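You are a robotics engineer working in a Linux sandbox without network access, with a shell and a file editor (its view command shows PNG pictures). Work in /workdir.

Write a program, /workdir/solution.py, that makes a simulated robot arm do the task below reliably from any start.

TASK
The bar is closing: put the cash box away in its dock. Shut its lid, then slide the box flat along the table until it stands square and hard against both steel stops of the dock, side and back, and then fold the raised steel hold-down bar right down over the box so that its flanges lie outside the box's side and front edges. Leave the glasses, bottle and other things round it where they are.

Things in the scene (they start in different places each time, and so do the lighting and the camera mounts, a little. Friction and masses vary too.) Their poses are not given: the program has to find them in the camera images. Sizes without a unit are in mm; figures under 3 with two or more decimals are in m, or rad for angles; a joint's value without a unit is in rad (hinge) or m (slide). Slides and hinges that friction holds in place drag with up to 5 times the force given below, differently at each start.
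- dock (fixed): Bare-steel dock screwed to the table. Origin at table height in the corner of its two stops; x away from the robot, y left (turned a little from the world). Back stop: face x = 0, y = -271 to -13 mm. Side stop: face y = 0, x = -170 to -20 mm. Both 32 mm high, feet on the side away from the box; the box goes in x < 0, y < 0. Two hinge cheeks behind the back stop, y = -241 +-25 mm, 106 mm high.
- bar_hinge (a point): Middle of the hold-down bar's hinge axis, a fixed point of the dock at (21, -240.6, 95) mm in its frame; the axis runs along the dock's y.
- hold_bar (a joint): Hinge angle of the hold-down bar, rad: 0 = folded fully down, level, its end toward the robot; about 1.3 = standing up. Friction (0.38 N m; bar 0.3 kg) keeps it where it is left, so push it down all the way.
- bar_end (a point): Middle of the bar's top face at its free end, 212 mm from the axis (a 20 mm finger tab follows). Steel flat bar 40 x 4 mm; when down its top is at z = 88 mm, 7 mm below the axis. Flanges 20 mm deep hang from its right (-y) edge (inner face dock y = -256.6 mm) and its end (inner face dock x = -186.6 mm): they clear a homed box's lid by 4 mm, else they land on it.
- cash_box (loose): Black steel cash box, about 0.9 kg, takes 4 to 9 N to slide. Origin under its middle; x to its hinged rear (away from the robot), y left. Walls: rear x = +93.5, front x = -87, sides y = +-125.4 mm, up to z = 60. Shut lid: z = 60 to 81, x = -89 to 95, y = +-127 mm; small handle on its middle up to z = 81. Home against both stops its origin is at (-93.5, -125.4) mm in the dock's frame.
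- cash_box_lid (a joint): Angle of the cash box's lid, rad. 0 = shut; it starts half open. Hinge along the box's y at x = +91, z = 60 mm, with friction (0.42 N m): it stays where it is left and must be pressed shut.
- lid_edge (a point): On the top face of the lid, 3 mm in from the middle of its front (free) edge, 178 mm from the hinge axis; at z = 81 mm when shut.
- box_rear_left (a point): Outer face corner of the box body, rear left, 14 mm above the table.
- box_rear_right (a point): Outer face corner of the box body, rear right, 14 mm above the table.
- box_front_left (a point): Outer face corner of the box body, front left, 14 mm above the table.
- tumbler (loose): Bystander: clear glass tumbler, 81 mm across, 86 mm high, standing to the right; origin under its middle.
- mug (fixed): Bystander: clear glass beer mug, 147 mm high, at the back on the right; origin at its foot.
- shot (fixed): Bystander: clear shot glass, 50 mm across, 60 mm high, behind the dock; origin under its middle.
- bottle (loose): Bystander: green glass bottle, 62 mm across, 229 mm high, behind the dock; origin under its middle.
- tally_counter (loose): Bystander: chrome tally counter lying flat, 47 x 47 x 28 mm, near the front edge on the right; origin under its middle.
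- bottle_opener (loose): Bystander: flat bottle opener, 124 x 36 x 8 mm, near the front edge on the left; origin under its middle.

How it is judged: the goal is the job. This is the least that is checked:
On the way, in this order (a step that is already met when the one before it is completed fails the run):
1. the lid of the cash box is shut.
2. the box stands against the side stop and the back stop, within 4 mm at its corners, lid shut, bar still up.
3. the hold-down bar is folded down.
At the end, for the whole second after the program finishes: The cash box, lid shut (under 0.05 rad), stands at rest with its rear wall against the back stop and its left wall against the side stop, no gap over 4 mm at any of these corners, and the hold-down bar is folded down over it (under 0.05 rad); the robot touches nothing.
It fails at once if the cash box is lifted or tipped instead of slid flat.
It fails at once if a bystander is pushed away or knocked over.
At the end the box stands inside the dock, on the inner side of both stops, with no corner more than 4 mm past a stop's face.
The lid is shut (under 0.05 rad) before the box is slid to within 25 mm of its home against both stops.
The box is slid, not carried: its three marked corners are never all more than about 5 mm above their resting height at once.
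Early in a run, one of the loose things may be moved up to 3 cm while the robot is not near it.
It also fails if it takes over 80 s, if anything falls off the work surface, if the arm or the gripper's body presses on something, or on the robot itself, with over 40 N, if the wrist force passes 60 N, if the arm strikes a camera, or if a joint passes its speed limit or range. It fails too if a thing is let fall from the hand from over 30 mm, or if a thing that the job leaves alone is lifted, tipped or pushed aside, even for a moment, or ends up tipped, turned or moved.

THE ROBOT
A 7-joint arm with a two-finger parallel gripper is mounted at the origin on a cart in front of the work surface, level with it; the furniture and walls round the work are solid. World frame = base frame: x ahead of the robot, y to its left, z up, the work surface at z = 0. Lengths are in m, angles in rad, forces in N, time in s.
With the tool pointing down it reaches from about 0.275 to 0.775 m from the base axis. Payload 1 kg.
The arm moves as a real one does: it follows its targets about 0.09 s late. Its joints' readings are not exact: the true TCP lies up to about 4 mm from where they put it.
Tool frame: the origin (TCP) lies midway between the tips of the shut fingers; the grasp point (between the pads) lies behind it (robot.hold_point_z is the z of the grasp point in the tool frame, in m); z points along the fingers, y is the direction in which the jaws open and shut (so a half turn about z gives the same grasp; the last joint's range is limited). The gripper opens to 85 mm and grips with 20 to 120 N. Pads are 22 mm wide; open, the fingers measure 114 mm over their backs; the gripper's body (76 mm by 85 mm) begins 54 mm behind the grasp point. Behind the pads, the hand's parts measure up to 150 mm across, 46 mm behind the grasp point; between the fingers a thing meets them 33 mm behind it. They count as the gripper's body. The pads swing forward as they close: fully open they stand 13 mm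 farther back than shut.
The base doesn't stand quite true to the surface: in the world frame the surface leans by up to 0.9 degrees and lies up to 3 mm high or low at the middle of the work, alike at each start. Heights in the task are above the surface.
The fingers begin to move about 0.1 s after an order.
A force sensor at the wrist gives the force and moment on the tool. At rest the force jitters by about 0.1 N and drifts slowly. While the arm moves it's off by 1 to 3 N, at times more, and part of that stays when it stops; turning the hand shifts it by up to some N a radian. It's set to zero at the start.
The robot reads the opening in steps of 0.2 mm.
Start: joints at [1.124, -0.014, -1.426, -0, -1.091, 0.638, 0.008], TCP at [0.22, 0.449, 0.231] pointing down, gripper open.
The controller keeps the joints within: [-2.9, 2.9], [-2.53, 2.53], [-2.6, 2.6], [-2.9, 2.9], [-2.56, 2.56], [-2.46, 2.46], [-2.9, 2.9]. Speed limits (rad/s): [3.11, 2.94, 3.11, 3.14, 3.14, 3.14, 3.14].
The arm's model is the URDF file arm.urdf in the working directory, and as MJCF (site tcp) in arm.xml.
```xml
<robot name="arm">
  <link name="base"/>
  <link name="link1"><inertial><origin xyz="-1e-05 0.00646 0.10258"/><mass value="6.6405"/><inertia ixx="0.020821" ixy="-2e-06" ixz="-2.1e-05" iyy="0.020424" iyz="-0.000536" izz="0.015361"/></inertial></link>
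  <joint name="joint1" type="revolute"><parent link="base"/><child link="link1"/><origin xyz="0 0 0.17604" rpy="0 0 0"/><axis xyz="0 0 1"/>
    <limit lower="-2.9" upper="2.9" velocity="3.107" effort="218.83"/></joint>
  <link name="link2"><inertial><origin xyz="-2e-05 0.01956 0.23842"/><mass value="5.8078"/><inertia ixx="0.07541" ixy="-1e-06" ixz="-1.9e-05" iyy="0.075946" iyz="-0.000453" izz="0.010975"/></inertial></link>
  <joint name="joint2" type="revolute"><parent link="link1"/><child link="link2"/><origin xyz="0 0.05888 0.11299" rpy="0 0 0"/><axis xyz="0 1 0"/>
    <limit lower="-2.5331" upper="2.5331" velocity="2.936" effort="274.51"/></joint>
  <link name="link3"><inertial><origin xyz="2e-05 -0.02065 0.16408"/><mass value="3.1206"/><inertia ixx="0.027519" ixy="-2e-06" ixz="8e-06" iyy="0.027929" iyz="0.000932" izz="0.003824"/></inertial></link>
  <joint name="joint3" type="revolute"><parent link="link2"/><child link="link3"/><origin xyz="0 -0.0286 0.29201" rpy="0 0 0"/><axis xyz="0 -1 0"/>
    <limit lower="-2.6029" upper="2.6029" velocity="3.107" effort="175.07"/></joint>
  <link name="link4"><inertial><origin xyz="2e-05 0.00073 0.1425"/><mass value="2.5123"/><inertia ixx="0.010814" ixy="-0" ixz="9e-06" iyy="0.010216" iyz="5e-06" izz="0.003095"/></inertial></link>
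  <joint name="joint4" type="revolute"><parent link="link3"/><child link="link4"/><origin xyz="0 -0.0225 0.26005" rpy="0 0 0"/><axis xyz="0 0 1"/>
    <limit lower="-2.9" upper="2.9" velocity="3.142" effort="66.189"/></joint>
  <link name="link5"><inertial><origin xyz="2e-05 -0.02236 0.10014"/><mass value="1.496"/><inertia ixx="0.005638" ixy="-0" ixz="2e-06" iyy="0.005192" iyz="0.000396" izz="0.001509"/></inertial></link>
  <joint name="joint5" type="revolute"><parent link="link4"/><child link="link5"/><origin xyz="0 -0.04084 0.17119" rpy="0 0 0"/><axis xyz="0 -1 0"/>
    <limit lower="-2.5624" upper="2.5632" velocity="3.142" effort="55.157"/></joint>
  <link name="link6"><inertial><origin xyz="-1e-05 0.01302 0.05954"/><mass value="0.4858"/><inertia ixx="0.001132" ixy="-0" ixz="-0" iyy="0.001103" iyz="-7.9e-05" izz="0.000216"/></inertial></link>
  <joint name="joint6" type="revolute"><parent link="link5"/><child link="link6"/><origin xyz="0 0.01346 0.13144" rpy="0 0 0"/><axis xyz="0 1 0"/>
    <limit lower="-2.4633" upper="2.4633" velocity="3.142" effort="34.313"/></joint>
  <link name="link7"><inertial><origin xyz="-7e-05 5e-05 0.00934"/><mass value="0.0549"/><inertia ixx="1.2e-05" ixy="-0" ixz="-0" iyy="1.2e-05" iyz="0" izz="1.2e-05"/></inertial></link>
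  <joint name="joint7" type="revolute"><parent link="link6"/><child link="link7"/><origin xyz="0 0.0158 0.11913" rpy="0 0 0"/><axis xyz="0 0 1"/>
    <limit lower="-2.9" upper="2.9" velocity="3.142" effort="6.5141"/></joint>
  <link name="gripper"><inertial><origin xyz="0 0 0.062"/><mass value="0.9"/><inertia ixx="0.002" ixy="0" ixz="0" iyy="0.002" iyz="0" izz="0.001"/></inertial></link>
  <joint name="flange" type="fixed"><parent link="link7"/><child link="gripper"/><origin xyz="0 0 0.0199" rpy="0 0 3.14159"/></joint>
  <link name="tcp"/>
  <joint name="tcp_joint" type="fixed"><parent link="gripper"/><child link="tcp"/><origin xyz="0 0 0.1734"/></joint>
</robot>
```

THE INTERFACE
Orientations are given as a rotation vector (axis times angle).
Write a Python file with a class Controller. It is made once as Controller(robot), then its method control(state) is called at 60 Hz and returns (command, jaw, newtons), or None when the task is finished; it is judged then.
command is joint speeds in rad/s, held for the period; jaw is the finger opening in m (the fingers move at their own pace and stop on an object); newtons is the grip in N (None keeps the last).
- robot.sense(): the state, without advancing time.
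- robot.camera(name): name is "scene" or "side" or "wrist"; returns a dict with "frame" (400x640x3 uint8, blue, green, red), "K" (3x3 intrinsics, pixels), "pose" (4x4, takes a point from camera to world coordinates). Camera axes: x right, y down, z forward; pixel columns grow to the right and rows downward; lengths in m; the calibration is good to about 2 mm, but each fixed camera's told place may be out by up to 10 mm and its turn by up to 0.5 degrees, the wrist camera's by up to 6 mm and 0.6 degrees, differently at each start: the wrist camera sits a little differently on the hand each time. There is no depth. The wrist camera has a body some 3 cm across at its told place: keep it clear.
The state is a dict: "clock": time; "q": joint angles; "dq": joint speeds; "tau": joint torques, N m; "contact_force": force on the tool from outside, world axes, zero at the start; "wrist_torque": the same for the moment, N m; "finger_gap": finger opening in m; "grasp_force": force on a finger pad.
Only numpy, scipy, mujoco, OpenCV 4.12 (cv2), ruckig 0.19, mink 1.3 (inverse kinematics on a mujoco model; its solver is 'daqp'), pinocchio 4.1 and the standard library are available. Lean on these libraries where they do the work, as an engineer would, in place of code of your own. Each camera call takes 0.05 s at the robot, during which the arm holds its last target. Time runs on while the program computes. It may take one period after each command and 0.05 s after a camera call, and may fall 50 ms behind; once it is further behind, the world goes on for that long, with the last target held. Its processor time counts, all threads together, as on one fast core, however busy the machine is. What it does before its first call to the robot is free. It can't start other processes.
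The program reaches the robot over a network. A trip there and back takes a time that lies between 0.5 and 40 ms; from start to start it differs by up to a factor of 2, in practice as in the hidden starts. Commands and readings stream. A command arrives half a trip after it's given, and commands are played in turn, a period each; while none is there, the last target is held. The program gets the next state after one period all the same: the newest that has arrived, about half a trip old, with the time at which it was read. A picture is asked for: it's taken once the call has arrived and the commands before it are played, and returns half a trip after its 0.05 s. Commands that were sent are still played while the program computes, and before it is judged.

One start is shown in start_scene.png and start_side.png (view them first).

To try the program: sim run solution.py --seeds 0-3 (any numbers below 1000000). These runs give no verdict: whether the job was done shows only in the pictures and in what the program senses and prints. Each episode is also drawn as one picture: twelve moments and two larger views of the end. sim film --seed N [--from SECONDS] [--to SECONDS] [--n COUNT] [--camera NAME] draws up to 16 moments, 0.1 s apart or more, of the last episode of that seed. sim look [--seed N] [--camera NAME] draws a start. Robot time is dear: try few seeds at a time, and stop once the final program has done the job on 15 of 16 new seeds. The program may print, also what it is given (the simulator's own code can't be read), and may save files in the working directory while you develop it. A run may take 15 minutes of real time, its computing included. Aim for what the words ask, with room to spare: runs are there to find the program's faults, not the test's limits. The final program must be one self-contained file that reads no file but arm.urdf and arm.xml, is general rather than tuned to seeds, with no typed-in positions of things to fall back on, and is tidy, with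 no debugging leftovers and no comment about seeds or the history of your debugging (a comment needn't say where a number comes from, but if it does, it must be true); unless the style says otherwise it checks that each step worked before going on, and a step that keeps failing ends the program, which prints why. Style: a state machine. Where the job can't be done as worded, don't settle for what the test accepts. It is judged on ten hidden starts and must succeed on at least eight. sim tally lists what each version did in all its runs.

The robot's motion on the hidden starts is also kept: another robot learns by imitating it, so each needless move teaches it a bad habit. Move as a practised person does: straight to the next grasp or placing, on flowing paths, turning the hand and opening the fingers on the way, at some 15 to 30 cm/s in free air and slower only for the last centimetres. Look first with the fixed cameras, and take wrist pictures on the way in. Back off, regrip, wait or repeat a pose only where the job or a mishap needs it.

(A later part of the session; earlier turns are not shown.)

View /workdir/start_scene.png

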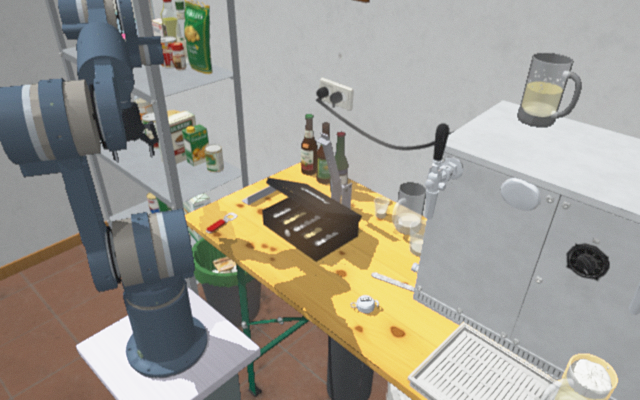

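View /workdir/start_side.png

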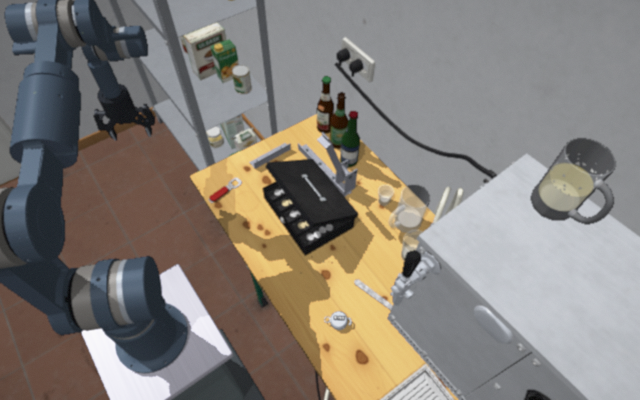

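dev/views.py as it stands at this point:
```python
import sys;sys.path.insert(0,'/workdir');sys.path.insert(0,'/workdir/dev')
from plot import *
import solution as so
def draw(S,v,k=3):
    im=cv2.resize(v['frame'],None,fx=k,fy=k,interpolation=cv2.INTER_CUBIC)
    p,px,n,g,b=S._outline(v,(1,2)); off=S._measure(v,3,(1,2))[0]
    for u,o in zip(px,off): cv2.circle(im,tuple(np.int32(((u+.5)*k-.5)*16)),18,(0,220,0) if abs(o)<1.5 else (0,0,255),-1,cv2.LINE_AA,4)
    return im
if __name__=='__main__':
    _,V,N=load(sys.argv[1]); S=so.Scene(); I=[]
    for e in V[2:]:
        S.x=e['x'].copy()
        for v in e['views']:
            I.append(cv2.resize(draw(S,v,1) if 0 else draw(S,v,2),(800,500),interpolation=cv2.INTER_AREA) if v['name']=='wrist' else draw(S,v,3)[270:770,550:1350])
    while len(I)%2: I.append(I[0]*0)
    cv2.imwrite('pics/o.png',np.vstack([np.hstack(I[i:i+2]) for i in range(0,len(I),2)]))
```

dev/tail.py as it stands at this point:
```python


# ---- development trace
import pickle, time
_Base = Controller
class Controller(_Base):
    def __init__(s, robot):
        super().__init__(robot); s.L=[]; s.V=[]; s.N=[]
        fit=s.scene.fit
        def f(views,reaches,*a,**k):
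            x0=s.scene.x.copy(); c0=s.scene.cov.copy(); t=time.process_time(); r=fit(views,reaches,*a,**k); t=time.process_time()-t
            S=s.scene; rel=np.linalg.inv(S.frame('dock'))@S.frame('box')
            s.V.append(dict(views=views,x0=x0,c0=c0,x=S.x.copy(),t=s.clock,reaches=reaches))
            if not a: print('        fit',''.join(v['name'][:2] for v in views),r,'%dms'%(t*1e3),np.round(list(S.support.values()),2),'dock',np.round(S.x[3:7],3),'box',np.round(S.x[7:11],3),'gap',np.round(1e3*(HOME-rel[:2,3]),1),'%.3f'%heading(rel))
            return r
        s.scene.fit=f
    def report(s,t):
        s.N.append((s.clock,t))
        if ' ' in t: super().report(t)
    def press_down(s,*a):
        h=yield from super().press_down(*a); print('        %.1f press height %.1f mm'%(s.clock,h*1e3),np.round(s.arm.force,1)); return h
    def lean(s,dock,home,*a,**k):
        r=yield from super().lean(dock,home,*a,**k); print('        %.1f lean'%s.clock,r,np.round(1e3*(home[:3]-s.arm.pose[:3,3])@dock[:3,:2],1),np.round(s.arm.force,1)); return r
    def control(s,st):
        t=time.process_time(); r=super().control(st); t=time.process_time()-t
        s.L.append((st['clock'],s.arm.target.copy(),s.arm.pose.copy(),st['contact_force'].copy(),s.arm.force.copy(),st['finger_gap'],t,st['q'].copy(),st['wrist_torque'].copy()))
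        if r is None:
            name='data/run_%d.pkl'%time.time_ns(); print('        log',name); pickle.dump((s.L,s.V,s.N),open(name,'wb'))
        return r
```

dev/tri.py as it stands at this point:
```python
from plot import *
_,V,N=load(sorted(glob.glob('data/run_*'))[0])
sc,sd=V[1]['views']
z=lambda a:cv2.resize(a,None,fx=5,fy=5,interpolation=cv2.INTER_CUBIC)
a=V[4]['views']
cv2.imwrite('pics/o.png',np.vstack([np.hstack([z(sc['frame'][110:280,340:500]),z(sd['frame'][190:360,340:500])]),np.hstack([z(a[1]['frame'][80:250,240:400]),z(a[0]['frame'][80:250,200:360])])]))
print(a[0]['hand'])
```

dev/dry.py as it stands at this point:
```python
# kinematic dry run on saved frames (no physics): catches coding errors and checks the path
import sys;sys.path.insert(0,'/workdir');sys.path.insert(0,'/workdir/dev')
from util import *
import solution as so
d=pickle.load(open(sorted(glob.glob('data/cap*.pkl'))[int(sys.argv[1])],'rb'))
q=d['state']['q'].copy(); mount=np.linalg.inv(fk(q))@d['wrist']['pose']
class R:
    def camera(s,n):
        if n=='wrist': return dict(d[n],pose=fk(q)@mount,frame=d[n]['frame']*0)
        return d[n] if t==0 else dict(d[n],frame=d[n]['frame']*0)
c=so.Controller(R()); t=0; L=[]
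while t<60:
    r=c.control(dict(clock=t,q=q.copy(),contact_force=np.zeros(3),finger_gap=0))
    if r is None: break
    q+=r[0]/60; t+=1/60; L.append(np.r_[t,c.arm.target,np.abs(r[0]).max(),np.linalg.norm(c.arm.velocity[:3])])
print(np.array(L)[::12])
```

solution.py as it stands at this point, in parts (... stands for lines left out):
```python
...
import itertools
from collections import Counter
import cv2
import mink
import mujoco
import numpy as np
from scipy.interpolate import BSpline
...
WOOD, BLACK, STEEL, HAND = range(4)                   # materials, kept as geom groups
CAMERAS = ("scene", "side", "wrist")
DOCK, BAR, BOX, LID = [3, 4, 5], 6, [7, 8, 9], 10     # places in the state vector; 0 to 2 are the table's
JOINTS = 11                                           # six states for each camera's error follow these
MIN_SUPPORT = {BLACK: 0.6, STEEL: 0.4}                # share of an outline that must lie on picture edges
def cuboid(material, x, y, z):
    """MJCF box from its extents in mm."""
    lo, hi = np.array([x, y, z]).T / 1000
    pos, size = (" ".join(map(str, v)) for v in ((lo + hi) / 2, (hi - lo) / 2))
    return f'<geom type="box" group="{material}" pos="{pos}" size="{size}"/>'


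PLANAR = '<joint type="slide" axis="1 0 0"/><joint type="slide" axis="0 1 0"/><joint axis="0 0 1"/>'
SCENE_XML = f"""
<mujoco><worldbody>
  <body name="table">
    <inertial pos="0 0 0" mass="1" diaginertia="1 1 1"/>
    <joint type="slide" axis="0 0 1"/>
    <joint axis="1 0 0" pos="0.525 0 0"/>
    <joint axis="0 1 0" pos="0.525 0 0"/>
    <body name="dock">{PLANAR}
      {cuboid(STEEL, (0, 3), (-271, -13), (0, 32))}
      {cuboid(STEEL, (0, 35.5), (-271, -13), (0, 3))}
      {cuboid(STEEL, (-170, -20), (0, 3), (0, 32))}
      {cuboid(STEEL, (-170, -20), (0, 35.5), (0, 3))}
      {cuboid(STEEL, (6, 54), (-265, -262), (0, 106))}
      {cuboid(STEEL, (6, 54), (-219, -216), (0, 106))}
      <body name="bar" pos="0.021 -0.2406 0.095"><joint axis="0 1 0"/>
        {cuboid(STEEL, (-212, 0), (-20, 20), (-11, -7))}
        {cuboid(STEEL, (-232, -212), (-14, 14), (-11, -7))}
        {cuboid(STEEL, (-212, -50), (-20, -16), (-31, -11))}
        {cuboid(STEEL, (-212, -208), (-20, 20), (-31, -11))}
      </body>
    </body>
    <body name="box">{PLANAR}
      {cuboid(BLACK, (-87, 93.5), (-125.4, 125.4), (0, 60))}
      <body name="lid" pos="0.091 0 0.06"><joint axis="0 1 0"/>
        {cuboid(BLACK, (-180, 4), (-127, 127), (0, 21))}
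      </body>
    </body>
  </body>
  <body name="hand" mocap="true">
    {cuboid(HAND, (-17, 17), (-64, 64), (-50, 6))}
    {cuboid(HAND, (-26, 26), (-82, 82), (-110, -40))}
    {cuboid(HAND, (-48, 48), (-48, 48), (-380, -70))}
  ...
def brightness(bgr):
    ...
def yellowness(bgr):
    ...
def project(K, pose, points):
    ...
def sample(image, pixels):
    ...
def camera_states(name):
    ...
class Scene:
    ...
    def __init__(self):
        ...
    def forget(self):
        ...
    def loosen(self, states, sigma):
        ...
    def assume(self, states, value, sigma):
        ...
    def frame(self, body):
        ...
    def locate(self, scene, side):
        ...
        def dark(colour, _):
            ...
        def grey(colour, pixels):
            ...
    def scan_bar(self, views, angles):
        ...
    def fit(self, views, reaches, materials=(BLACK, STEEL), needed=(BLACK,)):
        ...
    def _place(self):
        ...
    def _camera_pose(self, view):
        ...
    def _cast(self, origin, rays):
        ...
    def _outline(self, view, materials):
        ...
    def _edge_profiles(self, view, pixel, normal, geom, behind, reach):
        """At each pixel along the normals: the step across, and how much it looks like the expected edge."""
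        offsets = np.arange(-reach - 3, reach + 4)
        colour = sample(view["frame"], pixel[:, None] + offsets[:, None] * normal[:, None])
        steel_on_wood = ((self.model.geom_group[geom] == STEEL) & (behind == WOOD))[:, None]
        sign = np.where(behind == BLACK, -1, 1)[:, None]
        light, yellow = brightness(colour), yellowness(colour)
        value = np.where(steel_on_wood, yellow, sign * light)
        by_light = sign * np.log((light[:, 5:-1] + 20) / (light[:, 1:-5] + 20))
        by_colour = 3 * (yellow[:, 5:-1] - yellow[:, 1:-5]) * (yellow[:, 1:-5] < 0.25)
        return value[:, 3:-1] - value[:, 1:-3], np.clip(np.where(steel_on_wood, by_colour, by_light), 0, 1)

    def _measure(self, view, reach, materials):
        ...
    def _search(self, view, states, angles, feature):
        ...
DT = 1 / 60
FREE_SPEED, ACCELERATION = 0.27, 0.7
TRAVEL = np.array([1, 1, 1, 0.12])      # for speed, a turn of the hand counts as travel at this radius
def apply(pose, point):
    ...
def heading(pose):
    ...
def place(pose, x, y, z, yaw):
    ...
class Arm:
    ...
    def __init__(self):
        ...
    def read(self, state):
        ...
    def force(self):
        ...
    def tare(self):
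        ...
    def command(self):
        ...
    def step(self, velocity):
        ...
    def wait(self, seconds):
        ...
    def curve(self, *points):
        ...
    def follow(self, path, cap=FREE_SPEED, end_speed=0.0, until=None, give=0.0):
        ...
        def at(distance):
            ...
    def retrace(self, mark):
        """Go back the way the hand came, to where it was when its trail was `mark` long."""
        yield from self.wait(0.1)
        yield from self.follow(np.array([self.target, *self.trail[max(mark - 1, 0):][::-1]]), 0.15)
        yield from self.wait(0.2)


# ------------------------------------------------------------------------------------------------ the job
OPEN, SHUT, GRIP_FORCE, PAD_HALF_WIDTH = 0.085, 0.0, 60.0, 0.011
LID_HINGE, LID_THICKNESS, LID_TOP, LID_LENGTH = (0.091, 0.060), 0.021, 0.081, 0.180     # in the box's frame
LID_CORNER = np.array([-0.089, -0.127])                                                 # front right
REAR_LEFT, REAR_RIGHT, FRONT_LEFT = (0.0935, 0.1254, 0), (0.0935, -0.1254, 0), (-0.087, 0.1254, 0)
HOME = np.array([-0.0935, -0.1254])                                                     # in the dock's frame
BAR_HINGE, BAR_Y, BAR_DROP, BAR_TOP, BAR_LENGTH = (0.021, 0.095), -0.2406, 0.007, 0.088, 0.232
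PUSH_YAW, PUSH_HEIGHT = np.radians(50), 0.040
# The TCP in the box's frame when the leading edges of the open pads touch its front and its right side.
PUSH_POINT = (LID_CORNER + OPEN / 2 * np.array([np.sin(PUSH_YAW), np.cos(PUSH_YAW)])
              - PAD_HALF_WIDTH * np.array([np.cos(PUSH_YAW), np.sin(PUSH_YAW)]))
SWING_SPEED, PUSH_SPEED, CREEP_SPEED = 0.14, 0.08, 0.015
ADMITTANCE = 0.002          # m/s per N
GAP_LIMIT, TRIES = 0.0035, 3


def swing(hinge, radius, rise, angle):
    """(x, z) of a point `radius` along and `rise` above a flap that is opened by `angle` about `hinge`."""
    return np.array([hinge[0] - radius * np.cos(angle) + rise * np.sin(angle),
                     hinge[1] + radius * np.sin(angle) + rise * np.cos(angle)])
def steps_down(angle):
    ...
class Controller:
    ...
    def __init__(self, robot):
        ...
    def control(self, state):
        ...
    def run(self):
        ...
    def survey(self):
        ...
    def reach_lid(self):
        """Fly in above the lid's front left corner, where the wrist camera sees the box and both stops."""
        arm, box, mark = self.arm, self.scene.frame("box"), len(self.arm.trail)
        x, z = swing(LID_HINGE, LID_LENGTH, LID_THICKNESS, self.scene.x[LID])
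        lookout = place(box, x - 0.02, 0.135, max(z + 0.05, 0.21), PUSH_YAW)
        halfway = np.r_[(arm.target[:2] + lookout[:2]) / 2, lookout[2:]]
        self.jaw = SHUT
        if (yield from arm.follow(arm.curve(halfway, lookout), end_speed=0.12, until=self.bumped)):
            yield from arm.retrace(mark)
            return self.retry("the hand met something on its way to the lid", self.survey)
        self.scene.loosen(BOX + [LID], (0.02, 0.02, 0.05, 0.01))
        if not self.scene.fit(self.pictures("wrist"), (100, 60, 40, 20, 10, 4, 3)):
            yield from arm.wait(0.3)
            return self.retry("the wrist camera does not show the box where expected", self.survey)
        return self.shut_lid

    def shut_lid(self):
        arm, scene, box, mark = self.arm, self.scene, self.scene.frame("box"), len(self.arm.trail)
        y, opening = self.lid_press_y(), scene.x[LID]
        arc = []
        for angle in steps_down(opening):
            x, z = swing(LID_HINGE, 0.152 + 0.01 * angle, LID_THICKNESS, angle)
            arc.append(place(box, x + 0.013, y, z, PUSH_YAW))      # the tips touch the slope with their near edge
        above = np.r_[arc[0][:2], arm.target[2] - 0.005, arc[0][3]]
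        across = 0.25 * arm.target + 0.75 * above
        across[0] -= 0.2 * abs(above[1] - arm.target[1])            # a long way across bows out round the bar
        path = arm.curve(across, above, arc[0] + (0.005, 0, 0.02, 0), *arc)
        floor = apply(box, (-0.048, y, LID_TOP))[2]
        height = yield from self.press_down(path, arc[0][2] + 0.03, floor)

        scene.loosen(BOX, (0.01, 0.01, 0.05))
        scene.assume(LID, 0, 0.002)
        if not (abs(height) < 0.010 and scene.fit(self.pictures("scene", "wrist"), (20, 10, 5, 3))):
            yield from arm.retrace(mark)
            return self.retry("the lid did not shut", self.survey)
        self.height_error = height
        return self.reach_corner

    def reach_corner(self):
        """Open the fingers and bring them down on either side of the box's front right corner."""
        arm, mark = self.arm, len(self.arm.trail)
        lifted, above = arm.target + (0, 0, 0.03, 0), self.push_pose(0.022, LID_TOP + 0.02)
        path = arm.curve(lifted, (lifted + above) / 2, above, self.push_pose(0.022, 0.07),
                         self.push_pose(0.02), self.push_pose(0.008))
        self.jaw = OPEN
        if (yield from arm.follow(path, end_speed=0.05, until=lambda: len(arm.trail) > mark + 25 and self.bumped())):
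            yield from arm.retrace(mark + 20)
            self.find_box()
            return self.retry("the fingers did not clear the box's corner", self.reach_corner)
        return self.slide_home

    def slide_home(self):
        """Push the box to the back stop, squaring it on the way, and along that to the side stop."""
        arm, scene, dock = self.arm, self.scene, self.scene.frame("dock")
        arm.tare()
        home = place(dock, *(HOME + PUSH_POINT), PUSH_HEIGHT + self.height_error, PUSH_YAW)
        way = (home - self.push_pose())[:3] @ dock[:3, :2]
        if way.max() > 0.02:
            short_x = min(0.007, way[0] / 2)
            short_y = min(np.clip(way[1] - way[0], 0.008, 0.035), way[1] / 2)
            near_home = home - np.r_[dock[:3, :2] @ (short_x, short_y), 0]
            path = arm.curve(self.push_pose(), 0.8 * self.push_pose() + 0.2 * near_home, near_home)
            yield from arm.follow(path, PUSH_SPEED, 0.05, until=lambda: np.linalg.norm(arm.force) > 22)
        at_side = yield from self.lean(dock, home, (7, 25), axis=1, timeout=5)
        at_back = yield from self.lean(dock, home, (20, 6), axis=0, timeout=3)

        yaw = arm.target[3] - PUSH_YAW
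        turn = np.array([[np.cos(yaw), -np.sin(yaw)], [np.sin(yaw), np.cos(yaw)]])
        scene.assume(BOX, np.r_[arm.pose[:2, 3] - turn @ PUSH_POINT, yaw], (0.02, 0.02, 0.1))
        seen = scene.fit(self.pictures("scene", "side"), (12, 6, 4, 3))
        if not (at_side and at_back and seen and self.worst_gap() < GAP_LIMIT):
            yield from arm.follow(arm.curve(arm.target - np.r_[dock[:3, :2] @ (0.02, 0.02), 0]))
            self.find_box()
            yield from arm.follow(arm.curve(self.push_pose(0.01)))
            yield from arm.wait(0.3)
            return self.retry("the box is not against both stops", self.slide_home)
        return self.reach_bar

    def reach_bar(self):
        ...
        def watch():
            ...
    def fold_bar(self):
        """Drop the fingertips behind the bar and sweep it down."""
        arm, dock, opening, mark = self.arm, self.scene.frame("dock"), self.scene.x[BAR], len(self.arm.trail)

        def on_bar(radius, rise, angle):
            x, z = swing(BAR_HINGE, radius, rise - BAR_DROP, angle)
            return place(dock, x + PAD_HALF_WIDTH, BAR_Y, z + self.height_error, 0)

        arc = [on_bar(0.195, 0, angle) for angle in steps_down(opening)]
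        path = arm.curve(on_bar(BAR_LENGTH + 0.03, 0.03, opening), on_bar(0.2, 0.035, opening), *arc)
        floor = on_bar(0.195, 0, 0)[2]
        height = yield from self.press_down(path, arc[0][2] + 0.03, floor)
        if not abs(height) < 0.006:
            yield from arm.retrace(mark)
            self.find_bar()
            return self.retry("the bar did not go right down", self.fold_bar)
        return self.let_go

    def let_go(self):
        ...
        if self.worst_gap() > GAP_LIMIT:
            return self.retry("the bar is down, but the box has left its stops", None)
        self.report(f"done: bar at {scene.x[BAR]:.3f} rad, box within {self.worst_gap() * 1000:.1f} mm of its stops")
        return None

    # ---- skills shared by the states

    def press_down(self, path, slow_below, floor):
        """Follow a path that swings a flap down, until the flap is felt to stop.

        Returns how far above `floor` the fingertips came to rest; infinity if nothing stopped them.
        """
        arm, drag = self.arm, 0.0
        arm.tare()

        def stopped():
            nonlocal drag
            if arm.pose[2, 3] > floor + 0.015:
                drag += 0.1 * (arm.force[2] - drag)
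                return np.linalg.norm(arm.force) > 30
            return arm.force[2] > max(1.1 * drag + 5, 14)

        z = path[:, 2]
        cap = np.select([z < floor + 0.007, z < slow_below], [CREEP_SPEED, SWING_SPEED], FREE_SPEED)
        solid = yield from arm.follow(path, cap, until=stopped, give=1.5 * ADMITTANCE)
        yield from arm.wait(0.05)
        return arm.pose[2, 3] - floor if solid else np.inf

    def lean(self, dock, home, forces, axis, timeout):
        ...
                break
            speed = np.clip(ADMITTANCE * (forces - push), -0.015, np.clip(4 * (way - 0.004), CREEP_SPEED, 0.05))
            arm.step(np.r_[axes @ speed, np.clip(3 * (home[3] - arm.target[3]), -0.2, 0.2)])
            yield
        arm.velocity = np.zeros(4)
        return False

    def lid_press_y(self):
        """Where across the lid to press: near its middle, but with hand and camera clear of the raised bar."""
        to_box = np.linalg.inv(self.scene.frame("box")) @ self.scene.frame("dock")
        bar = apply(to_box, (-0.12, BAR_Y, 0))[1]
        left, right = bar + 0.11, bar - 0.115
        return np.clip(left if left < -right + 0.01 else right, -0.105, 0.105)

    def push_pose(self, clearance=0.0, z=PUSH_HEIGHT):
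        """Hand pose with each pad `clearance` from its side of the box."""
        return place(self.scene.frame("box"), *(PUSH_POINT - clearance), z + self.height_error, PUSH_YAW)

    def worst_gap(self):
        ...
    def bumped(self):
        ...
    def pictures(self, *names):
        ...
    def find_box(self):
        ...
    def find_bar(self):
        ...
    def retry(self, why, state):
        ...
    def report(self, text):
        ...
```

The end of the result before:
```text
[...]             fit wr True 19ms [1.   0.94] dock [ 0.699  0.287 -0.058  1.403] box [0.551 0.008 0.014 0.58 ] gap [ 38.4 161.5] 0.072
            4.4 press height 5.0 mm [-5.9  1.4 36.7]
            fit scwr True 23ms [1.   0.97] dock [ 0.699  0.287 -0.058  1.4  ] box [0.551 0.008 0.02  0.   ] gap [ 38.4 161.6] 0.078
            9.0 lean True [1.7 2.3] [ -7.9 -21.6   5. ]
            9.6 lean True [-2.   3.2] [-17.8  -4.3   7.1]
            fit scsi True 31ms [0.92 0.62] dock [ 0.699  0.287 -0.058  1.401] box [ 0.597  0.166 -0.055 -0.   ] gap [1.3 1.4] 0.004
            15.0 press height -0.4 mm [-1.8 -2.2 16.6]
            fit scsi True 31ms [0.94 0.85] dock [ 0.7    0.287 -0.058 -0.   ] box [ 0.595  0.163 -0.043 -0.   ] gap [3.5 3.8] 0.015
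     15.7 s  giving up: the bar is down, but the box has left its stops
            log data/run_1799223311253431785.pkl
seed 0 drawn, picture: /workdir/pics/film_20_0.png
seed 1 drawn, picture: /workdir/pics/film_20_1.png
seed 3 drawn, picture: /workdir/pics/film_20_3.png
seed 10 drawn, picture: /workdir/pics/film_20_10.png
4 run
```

```bash
cd /workdir; cat > dev/v2.py <<'E'
from views import *
S=so.Scene()
_,V,N=load('data/run_1799223291239374439.pkl'); e=V[2]; S.x=e['x0'].copy(); S.cov=e['c0'].copy(); so.MIN_SUPPORT[1]=0; S.fit(e['views'],e['reaches'])
top=draw(S,e['views'][0],3)[:900,:1800]
_,V,N=load('data/run_1799223311253431785.pkl'); I=[]
for e in V[-2:]:
    S.x=e['x'].copy()
    I.append(np.hstack([draw(S,v,6)[900:1560,1400:2300] if v['name']=='scene' else draw(S,v,6)[840:1500,1400:2300] for v in e['views']]))
cv2.imwrite('pics/o.png',np.vstack(I)); cv2.imwrite('pics/o2.png',top)
E
python dev/v2.py; python dev/plot.py data/run_1799223311253431785.pkl
```

View /workdir/pics/o.png

View /workdir/pics/o2.png

View /workdir/pics/plot.png

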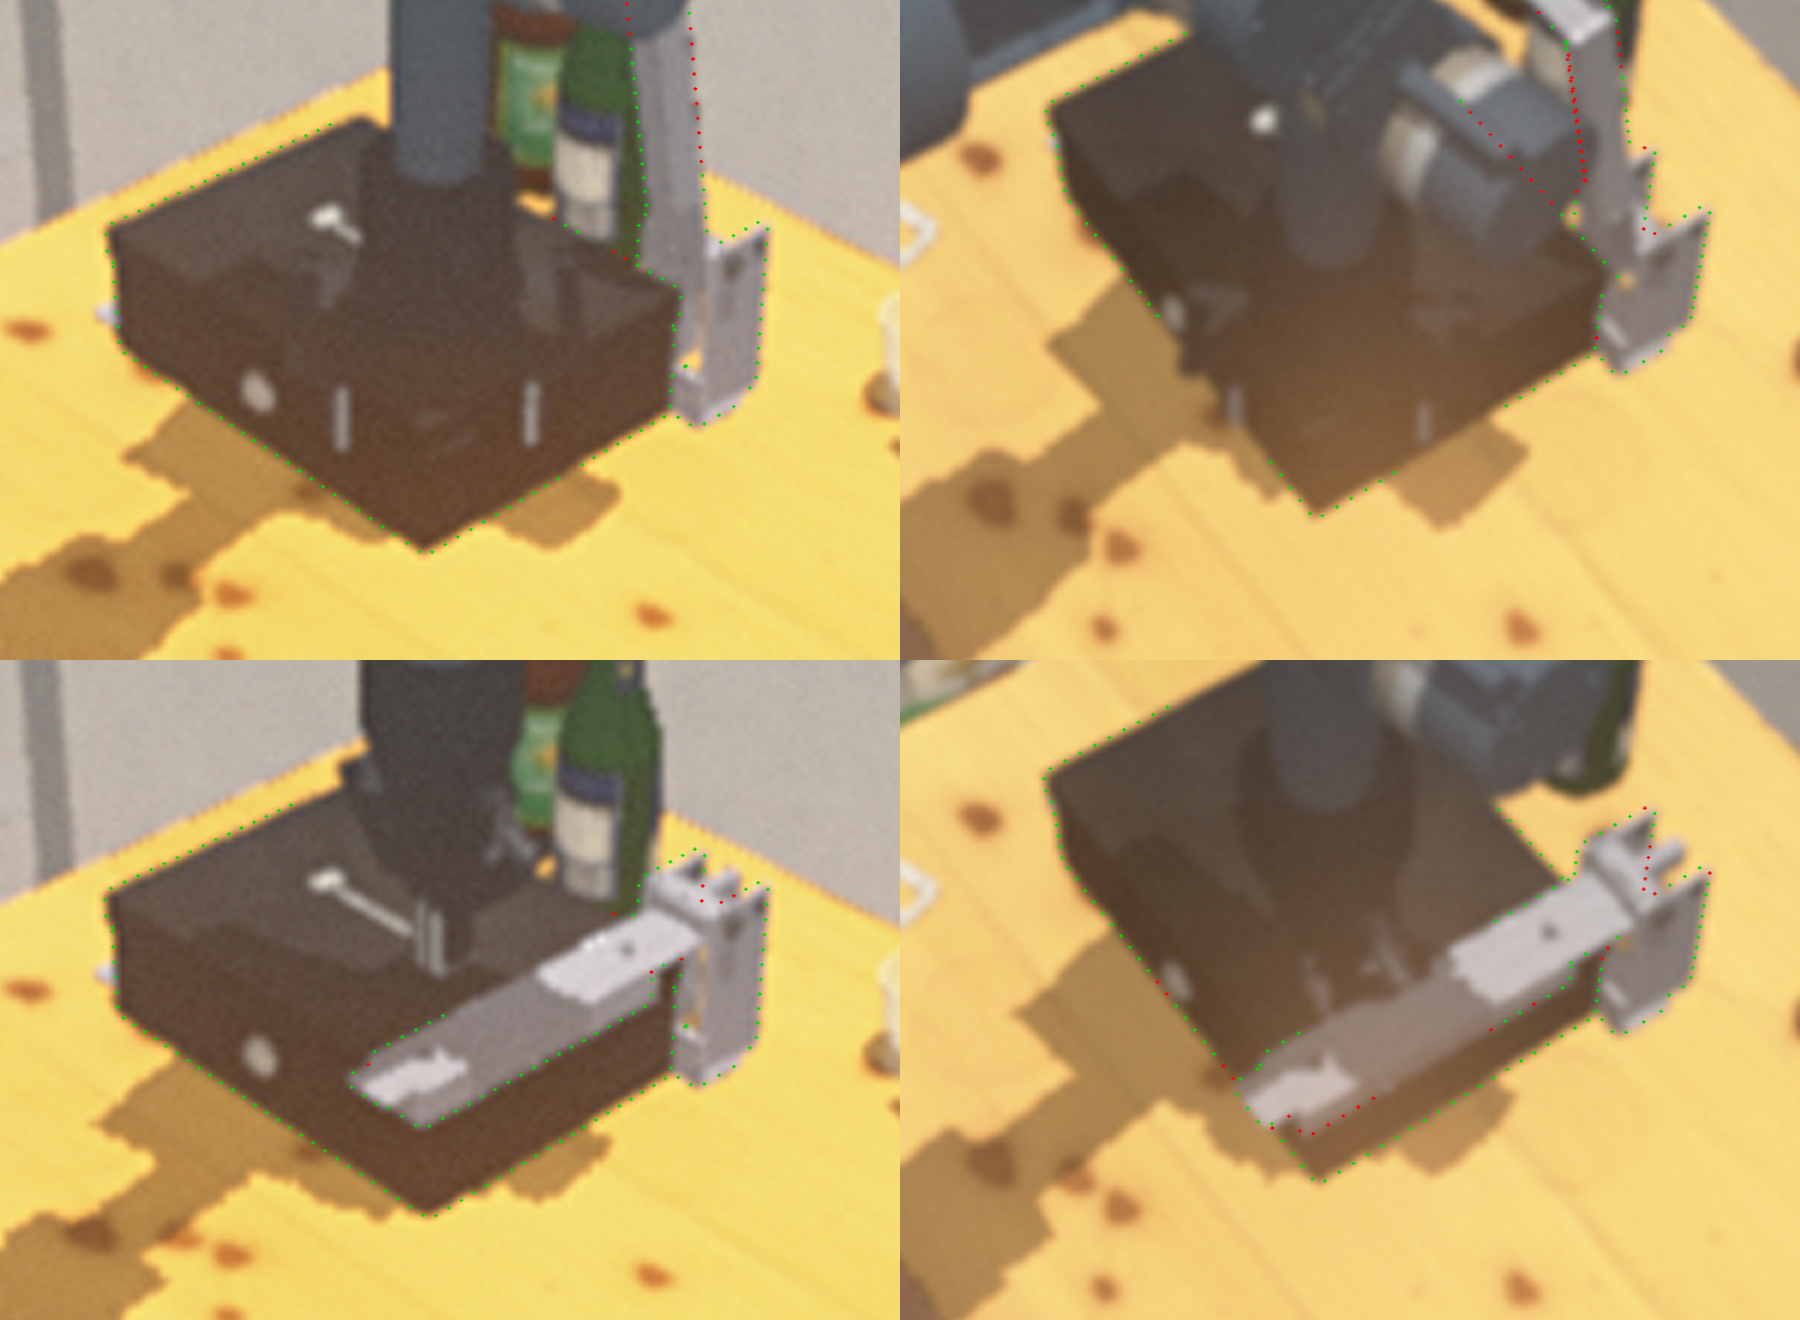

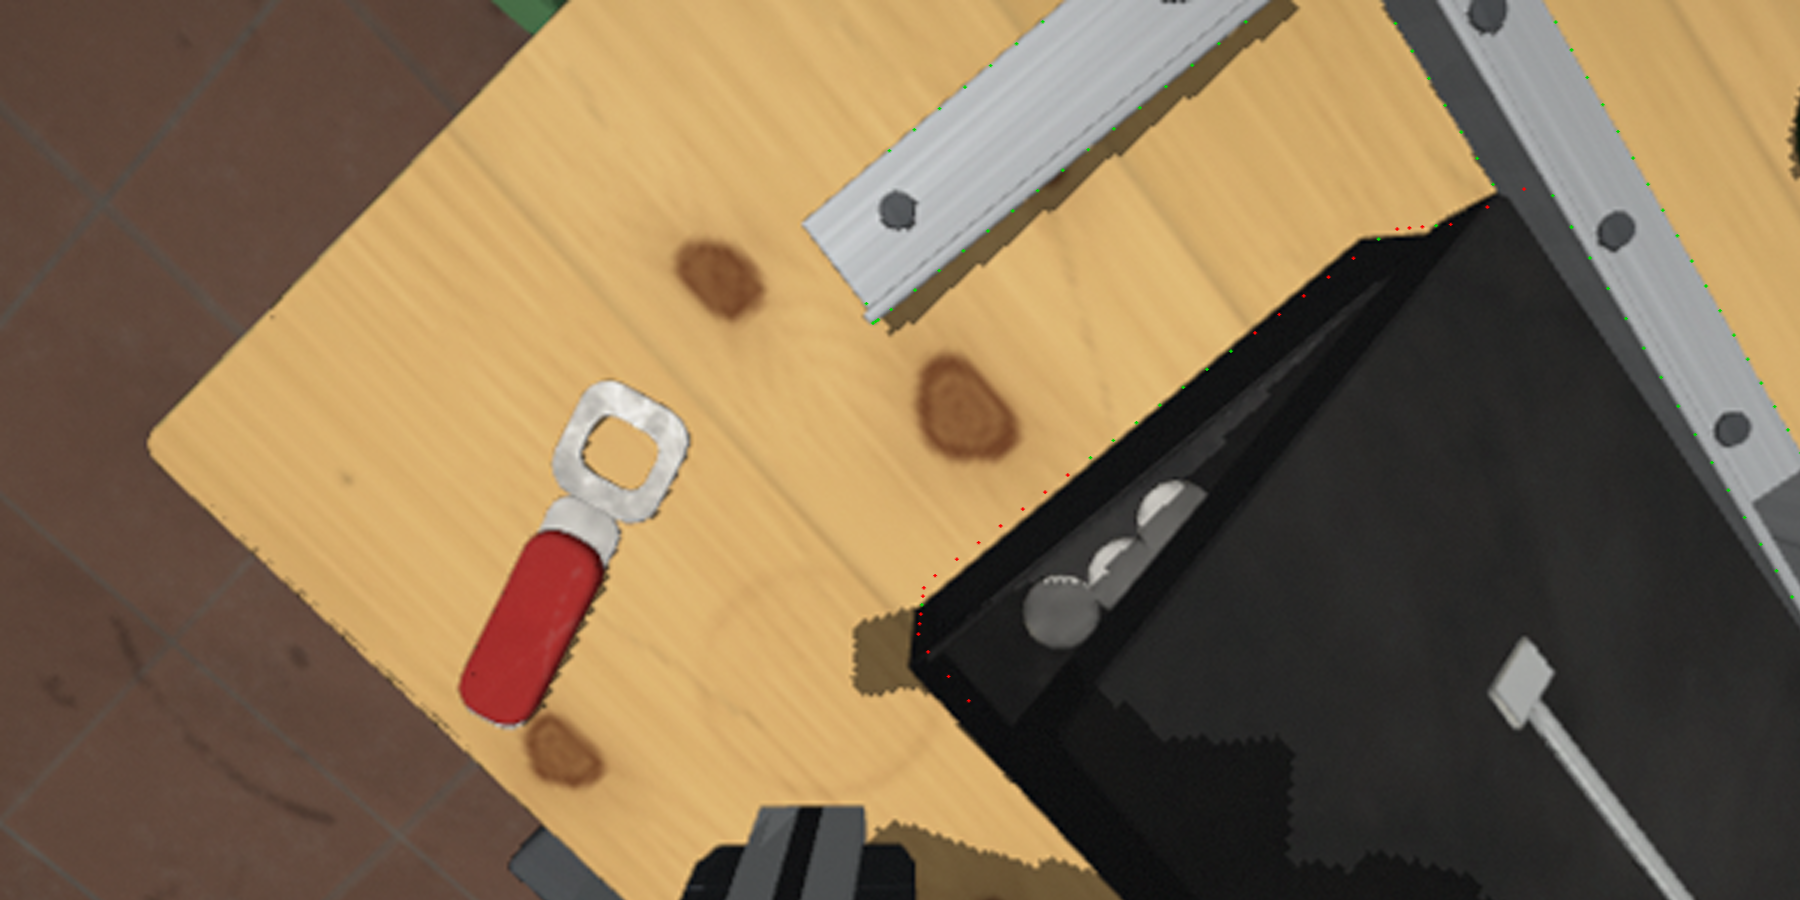

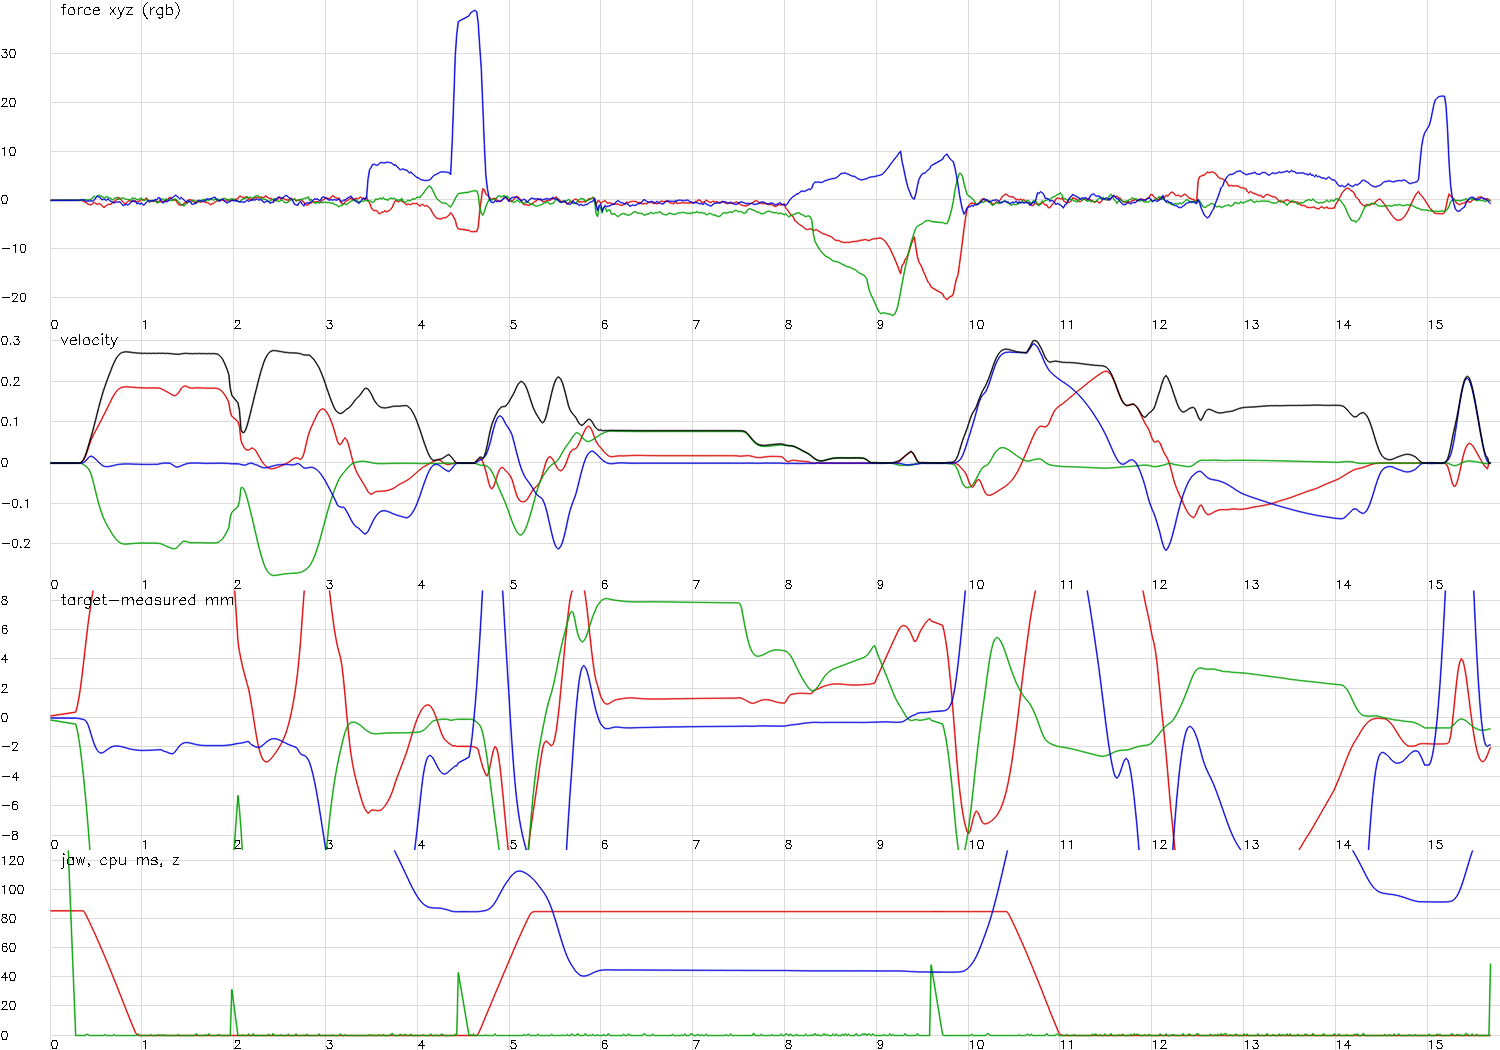

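```bash
cd /workdir; python - <<'E'
s=open('solution.py').read()
def rep(a,b):
    global s
    assert s.count(a)==1,(a,s.count(a)); s=s.replace(a,b)
rep('''    {cuboid(HAND, (-17, 17), (-64, 64), (-50, 6))}
    {cuboid(HAND, (-26, 26), (-82, 82), (-110, -40))}
''','''    {cuboid(HAND, (-16, 16), (-24, 24), (-50, 4))}
    {cuboid(HAND, (-24, 24), (-45, 45), (-70, -38))}
    {cuboid(HAND, (-24, 24), (-78, 78), (-120, -60))}
''')
rep('''        by_colour = 3''','''        if reach > 5:       # from afar, only an edge with wood beyond it can be told from its neighbours
            by_light *= (behind == WOOD)[:, None] & (yellow[:, 5:-1] > 0.15)
        by_colour = 3''')
rep("place(box, x - 0.02, 0.135,","place(box, x - 0.02, 0.12,")
rep('''        lifted, above = arm.target + (0, 0, 0.03, 0), self.push_pose(0.022, LID_TOP + 0.02)
        path = arm.curve(lifted, (lifted + above) / 2, above, self.push_pose(0.022, 0.07),
                         self.push_pose(0.02), self.push_pose(0.008))
''','''        lifted, above = arm.target + (0, 0, 0.03, 0), self.push_pose(0.024, LID_TOP + 0.02)
        path = arm.curve(lifted, (lifted + above) / 2, above, self.push_pose(0.024, 0.07),
                         self.push_pose(0.022), self.push_pose(0.011))
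''')
rep('''        """Hand pose with each pad `clearance` from its side of the box."""
        return place(self.scene.frame("box"), *(PUSH_POINT - clearance), z + self.height_error, PUSH_YAW)
''','''        """Hand pose with the pads `clearance` from the box, the front one a little nearer.

        Touching first, that pad slips along the front until the other arrives; the other would stick and turn the box.
        """
        x, y = PUSH_POINT - clearance + (LEAD, 0)
        return place(self.scene.frame("box"), x, y, z + self.height_error, PUSH_YAW)
''')
rep("GAP_LIMIT, TRIES =","LEAD=0.006\nGAP_LIMIT, TRIES =")
rep('''            short_x = min(0.007, way[0] / 2)
            short_y = min(np.clip(way[1] - way[0], 0.008, 0.035), way[1] / 2)
''','''            short_x = min(0.003, way[0] / 2)
            short_y = min(np.clip(way[1] - way[0], 0.008, 0.04), way[1] / 2)
''')
rep('''        at_back = yield from self.lean(dock, home, (20, 6), axis=0, timeout=3)
''','''        at_back = yield from self.lean(dock, home, (18, 8), axis=0, timeout=3)
        yield from self.ease_off(dock)
''')
rep('''    def lid_press_y(self):''','''    def ease_off(self, dock):
        """Let the push die away in the direction it acts, so that the pads don't drag the box back out."""
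        for _ in range(round(1 / DT)):
            if np.linalg.norm(self.arm.force[:2]) < 3:
                break
            self.arm.step(np.r_[ADMITTANCE * self.arm.force[:2], 0, 0])
            yield
        self.arm.velocity = np.zeros(4)

    def lid_press_y(self):''')
rep("self.press_down(path, arc[0][2] + 0.03, floor)\n\n","self.press_down(path, arc[0][2] + 0.03, floor, give=ADMITTANCE)\n\n")
rep("def press_down(self, path, slow_below, floor):","def press_down(self, path, slow_below, floor, give=0.0):")
rep('''        cap = np.select([z < floor + 0.007, z < slow_below], [CREEP_SPEED, SWING_SPEED], FREE_SPEED)
        solid = yield from arm.follow(path, cap, until=stopped, give=1.5 * ADMITTANCE)
        yield from arm.wait(0.05)
''','''        cap = np.where(z < slow_below, np.clip(5 * (z - floor - 0.005), TOUCH_SPEED, SWING_SPEED), FREE_SPEED)
        solid = yield from arm.follow(path, cap, until=stopped, give=give)
        for _ in range(3):      # take back part of the lag, which would otherwise add to the force
            arm.step(np.array([0, 0, 0.02, 0]))
            yield
        arm.velocity = np.zeros(4)
''')
rep("SWING_SPEED, PUSH_SPEED, CREEP_SPEED = 0.14, 0.08, 0.015","SWING_SPEED, PUSH_SPEED, CREEP_SPEED, TOUCH_SPEED = 0.15, 0.08, 0.015, 0.012")
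open('solution.py','w').write(s)
t=open('dev/tail.py').read().replace("def press_down(s,*a):","def press_down(s,*a,**k):").replace("super().press_down(*a)","super().press_down(*a,**k)")
open('dev/tail.py','w').write(t)
E
cat > dev/robust.py <<'E'
# how far off may the box be when the wrist picture is taken?
from views import *
rng=np.random.default_rng(0); S=so.Scene()
for f in sorted(glob.glob('data/run_*'))[int(sys.argv[1]):]:
    _,V,N=load(f); e=[e for e in V if e['views'][0]['name']=='wrist'][0]
    R=(100,60,40,20,10,4,3) if len(sys.argv)<3 else eval(sys.argv[2])
    def go(d):
        S.x=e['x0'].copy(); S.cov=e['c0'].copy(); S.x[so.BOX]+=d; ok=S.fit(e['views'],R); return ok,S.x[3:11].copy()
    ok,ref=go(0); sup=np.round(list(S.support.values()),2); n=len(S._outline(e['views'][0],(1,))[0]); good=rej=wrong=0
    for a in np.linspace(0,6.28,24):
        o,x=go(np.r_[.03*np.cos(a),.03*np.sin(a),rng.uniform(-.06,.06)]); er=np.abs(x-ref)
        if not o: rej+=1
        elif er[[0,1,4,5]].max()<.004 and er[6]<.02: good+=1
        else: wrong+=1; print('   wrong',x-ref,np.round(list(S.support.values()),2))
    print(f[-12:],ok,sup,n,ref,'good',good,'rejected',rej,'wrong',wrong)
E
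python dev/robust.py 1
cat > dev/push.py <<'E'
# own physics model of the push: springy lagging hand with two pads, free box, steel stops
import sys;sys.path.insert(0,'/workdir');sys.path.insert(0,'/workdir/dev')
import numpy as np, mujoco, collections, multiprocessing as mp
import solution as so
np.set_printoptions(precision=1,suppress=True,linewidth=170)
def trial(seed,verbose=False):
    rng=np.random.default_rng(seed)
    mt,ms,mp_=rng.uniform(.3,1.0),rng.uniform(.2,.9),rng.uniform(.7,1.4)
    gap=np.array([rng.uniform(.03,.05),rng.uniform(.07,.165)]); yaw=rng.uniform(-.11,.11)
    if seed%3==0: a=rng.uniform(0,6.28); gap+=.03*np.array([np.cos(a),np.sin(a)]); gap[0]=max(gap[0],.018)
    err=rng.uniform(-.006,.006,2); eyaw=rng.uniform(-.012,.012); O=np.array([.7,.3]); b=O+so.HOME-gap
    pair=lambda a,b,m:f'<pair geom1="{a}" geom2="{b}" friction="{m} {m} .001 .001 .001" solref=".005 1"/>'
    M=mujoco.MjModel.from_xml_string(f'''<mujoco><option timestep="{1/1200}" cone="elliptic" impratio="5" integrator="implicitfast"/><default><geom contype="0" conaffinity="0"/></default><worldbody><geom name="t" type="plane" size="2 2 1"/>
    <geom name="bs" type="box" pos="{O[0]+.01} {O[1]-.142} .016" size=".01 .129 .016"/><geom name="ss" type="box" pos="{O[0]-.095} {O[1]+.01} .016" size=".075 .01 .016"/>
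    <body pos="{b[0]} {b[1]} 0" euler="0 0 {np.degrees(yaw)}"><freejoint/><geom name="b" type="box" pos=".00325 0 .03" size=".09025 .1254 .03" mass=".65"/><geom name="l" type="box" pos=".003 0 .0705" size=".092 .127 .0105" mass=".25"/></body>
    <body gravcomp="1"><inertial pos="0 0 0" mass="4" diaginertia=".02 .02 .02"/><joint type="slide" axis="1 0 0" damping="180"/><joint type="slide" axis="0 1 0" damping="220"/><joint type="slide" axis="0 0 1" damping="300"/><joint axis="0 0 1" damping="2"/>
    <geom name="p1" type="box" pos="0 .0465 .032" size=".011 .004 .019"/><geom name="p2" type="box" pos="0 -.0465 .032" size=".011 .004 .019"/></body></worldbody>
    <contact>{pair('t','b',mt)}{pair('bs','b',ms)}{pair('ss','b',ms)}{''.join(pair(p,g,mp_) for p in('p1','p2') for g in 'bl')}</contact></mujoco>''')
    D=mujoco.MjData(M); K=np.array([3200,5000,8000,60])
    c=so.Controller(None); S=c.scene; arm=c.arm; c.clock=0; msgs=[]; c.report=msgs.append; c.pictures=lambda *a:[]
    def box():
        R=D.xmat[1].reshape(3,3); return np.r_[D.xpos[1][:2],np.arctan2(R[1,0],R[0,0])]
    def fit(*a,**k): S.x[so.BOX]=box()+np.r_[err,eyaw*0]; S.x[so.DOCK]=np.r_[O+err,0]; return True
    mujoco.mj_forward(M,D); S.fit=fit; fit(); S.x[so.BOX[2]]+=eyaw; S.x[so.DOCK]+=np.r_[rng.uniform(-.002,.002,2),eyaw]; S.x[so.BAR]=1.3
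    arm.target=c.push_pose(.011); arm.velocity=np.array([.035,.035,0,0]); D.qpos[7:]=lag=arm.target.copy()
    def machine():
        st=c.slide_home
        while st is not None and st!=c.fold_bar: st=yield from st()
    g=machine(); delay=collections.deque([(np.zeros(3),lag.copy())]*3,maxlen=3); bias=rng.uniform(-1.5,1.5,3); t=0; peak=0; lift=0; tend=None
    while True:
        F,p=delay[0]; F=F+bias+rng.normal(0,.3,3); arm.quick_force+=.5*(F-arm.quick_force); arm.pose=np.eye(4); arm.pose[:3,3]=p[:3]
        try: next(g)
        except StopIteration: break
        for k in range(20):
            lag+=(arm.target-lag)/1200/.045; D.qfrc_applied[6:]=K*(lag-D.qpos[7:]); mujoco.mj_step(M,D)
        F=D.qfrc_constraint[6:9].copy(); delay.append((F,D.qpos[7:].copy())); t+=1/60; peak=max(peak,np.linalg.norm(F)); lift=max(lift,np.degrees(np.arccos(min(1,D.xmat[1][8]))))
        if verbose and round(t*60)%6==0: print('%.1f'%t,F,1e3*(O+so.HOME-box()[:2]),'%.3f'%box()[2],1e3*(O+so.HOME+so.PUSH_POINT-D.qpos[7:9]))
        if D.qpos[9]>.11: break
    S.x[so.BOX]=box(); S.x[so.DOCK]=np.r_[O,0]
    return seed,c.worst_gap()*1e3,t,peak,lift,len(msgs),mt,ms,mp_,*(gap*1e3),yaw*100,*(err*1e3)
if __name__=='__main__':
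    if len(sys.argv)>2 and '=' in sys.argv[2]: exec(sys.argv[2],so.__dict__)
    elif len(sys.argv)>2: print(np.array(trial(int(sys.argv[2]),True))); sys.exit()
    with mp.get_context('fork').Pool(4) as P: R=np.array(P.map(trial,range(int(sys.argv[1]))))
    print('gap>1.5:',(R[:,1]>1.5).sum(),'gap>4:',(R[:,1]>4).sum(),'retries',(R[:,5]>0).sum(),'time med/max',np.median(R[:,2]),R[:,2].max(),'peak',R[:,3].max(),'tilt deg',R[:,4].max())
    print('seed gap t peak tilt retries mt ms mp gapx gapy yaw errx erry'); print(R[(R[:,1]>1.5)|(R[:,5]>0)|(R[:,3]>38)|(R[:,4]>.5)][:14])
E
export OMP_NUM_THREADS=1 OPENBLAS_NUM_THREADS=1; time python dev/push.py 200; python dev/push.py 200 LEAD=0
```

```text
39374439.pkl True [0.98 0.98] 59 [ 0.6948  0.2876 -0.0772  1.4055  0.5524  0.097  -0.0297  0.6142] good 24 rejected 0 wrong 0
37679409.pkl True [1.   0.87] 63 [ 0.6869  0.2882  0.0103  1.2554  0.5512  0.0323 -0.0552  0.6722] good 24 rejected 0 wrong 0
33017421.pkl True [1.   0.88] 67 [0.6909 0.3425 0.0746 1.2409 0.575  0.078  0.0574 0.6156] good 24 rejected 0 wrong 0
53431785.pkl True [1.   0.94] 54 [ 0.6993  0.2865 -0.0583  1.4029  0.5509  0.0078  0.0138  0.5787] good 24 rejected 0 wrong 0
gap>1.5: 66 gap>4: 46 retries 103 time med/max 6.683333333333315 15.666666666667025 peak 90.5644181189408 tilt deg 0.044703095891293544
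seed gap t peak tilt retries mt ms mp gapx gapy yaw errx erry
[[  0.    0.    7.1  68.    0.    1.    0.7   0.4   0.7  18.  128.7   9.1   2.8   0.5]
 [  1.    0.    6.5  38.8   0.    1.    0.7   0.9   0.8  49.   99.6  -1.7   3.9  -1.1]
 [  2.    0.    5.5  51.3   0.    0.    0.5   0.4   1.3  31.8 127.    5.   -3.7  -5.3]
 [  4.   14.1  10.3  71.4   0.    3.    1.    0.6   1.4  31.6 127.7  -2.7   3.6  -3.9]
 [  5.    3.4   5.1  50.2   0.    0.    0.9   0.8   1.1  35.7  75.1  -2.6  -1.1  -5.5]
 [  6.    0.    5.4  43.    0.    0.    0.7   0.4   1.   23.7 137.2   2.9  -2.    2.2]
 [  7.   17.4   8.2  43.6   0.    3.    0.7   0.8   1.2  34.5  98.5   8.2  -5.9   3.9]
 [  8.    0.    7.7  52.5   0.    1.    0.5   0.9   0.9  45.8 152.6  -2.4  -0.7  -1.5]
 [  9.   24.6  12.5  68.7   0.    3.    0.9   0.4   1.1  64.7 114.9   9.1   5.   -5.7]
 [ 10.    1.5   8.   90.6   0.    1.    1.    0.3   1.3  33.  118.7  -8.    2.3   4.1]
 [ 13.    9.8   8.9  50.6   0.    3.    0.9   0.8   1.3  35.2  77.3   9.8   1.4  -6. ]
 [ 14.    7.1  12.1  51.7   0.    3.    0.9   0.5   1.2  47.2 130.9   1.1   3.1   2.6]
 [ 15.    1.3  10.5  49.    0.    2.    0.8   0.8   0.9  25.   94.9  -7.8  -1.9  -0.5]
 [ 16.    0.    5.2  66.3   0.    0.    0.7   0.5   0.8  37.  129.  -10.5   4.5   4.2]]
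gap>1.5: 85 gap>4: 61 retries 106 time med/max 7.274999999999979 15.666666666667025 peak 91.58935332202472 tilt deg 2.7622548087638252
seed gap t peak tilt retries mt ms mp gapx gapy yaw errx erry
[[  0.    0.    6.   43.4   0.    0.    0.7   0.4   0.7  18.  128.7   9.1   2.8   0.5]
 [  1.   10.9  11.4  34.1   0.    3.    0.7   0.9   0.8  49.   99.6  -1.7   3.9  -1.1]
 [  2.    0.1   5.3  44.6   0.    0.    0.5   0.4   1.3  31.8 127.    5.   -3.7  -5.3]
 [  4.    0.    8.8  48.4   0.    1.    1.    0.6   1.4  31.6 127.7  -2.7   3.6  -3.9]
 [  5.    3.9  11.1  44.1   0.    3.    0.9   0.8   1.1  35.7  75.1  -2.6  -1.1  -5.5]
 [  6.    0.    5.2  43.    0.    0.    0.7   0.4   1.   23.7 137.2   2.9  -2.    2.2]
 [  7.   28.3   8.8  49.8   0.    3.    0.7   0.8   1.2  34.5  98.5   8.2  -5.9   3.9]
 [  8.    1.    6.2  39.2   0.    0.    0.5   0.9   0.9  45.8 152.6  -2.4  -0.7  -1.5]
 [  9.   31.6  14.2  50.5   0.    3.    0.9   0.4   1.1  64.7 114.9   9.1   5.   -5.7]
 [ 10.    0.3   5.6  73.2   0.    0.    1.    0.3   1.3  33.  118.7  -8.    2.3   4.1]
 [ 13.    1.5   5.2  63.3   0.    0.    0.9   0.8   1.3  35.2  77.3   9.8   1.4  -6. ]
 [ 14.   14.6  11.   54.2   0.    3.    0.9   0.5   1.2  47.2 130.9   1.1   3.1   2.6]
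 [ 15.    0.    6.5  64.2   0.    1.    0.8   0.8   0.9  25.   94.9  -7.8  -1.9  -0.5]
 [ 16.    2.4   5.6  49.5   0.    0.    0.7   0.5   0.8  37.  129.  -10.5   4.5   4.2]]

real	0m26.477s
user	1m38.336s
sys	0m0.660s
```

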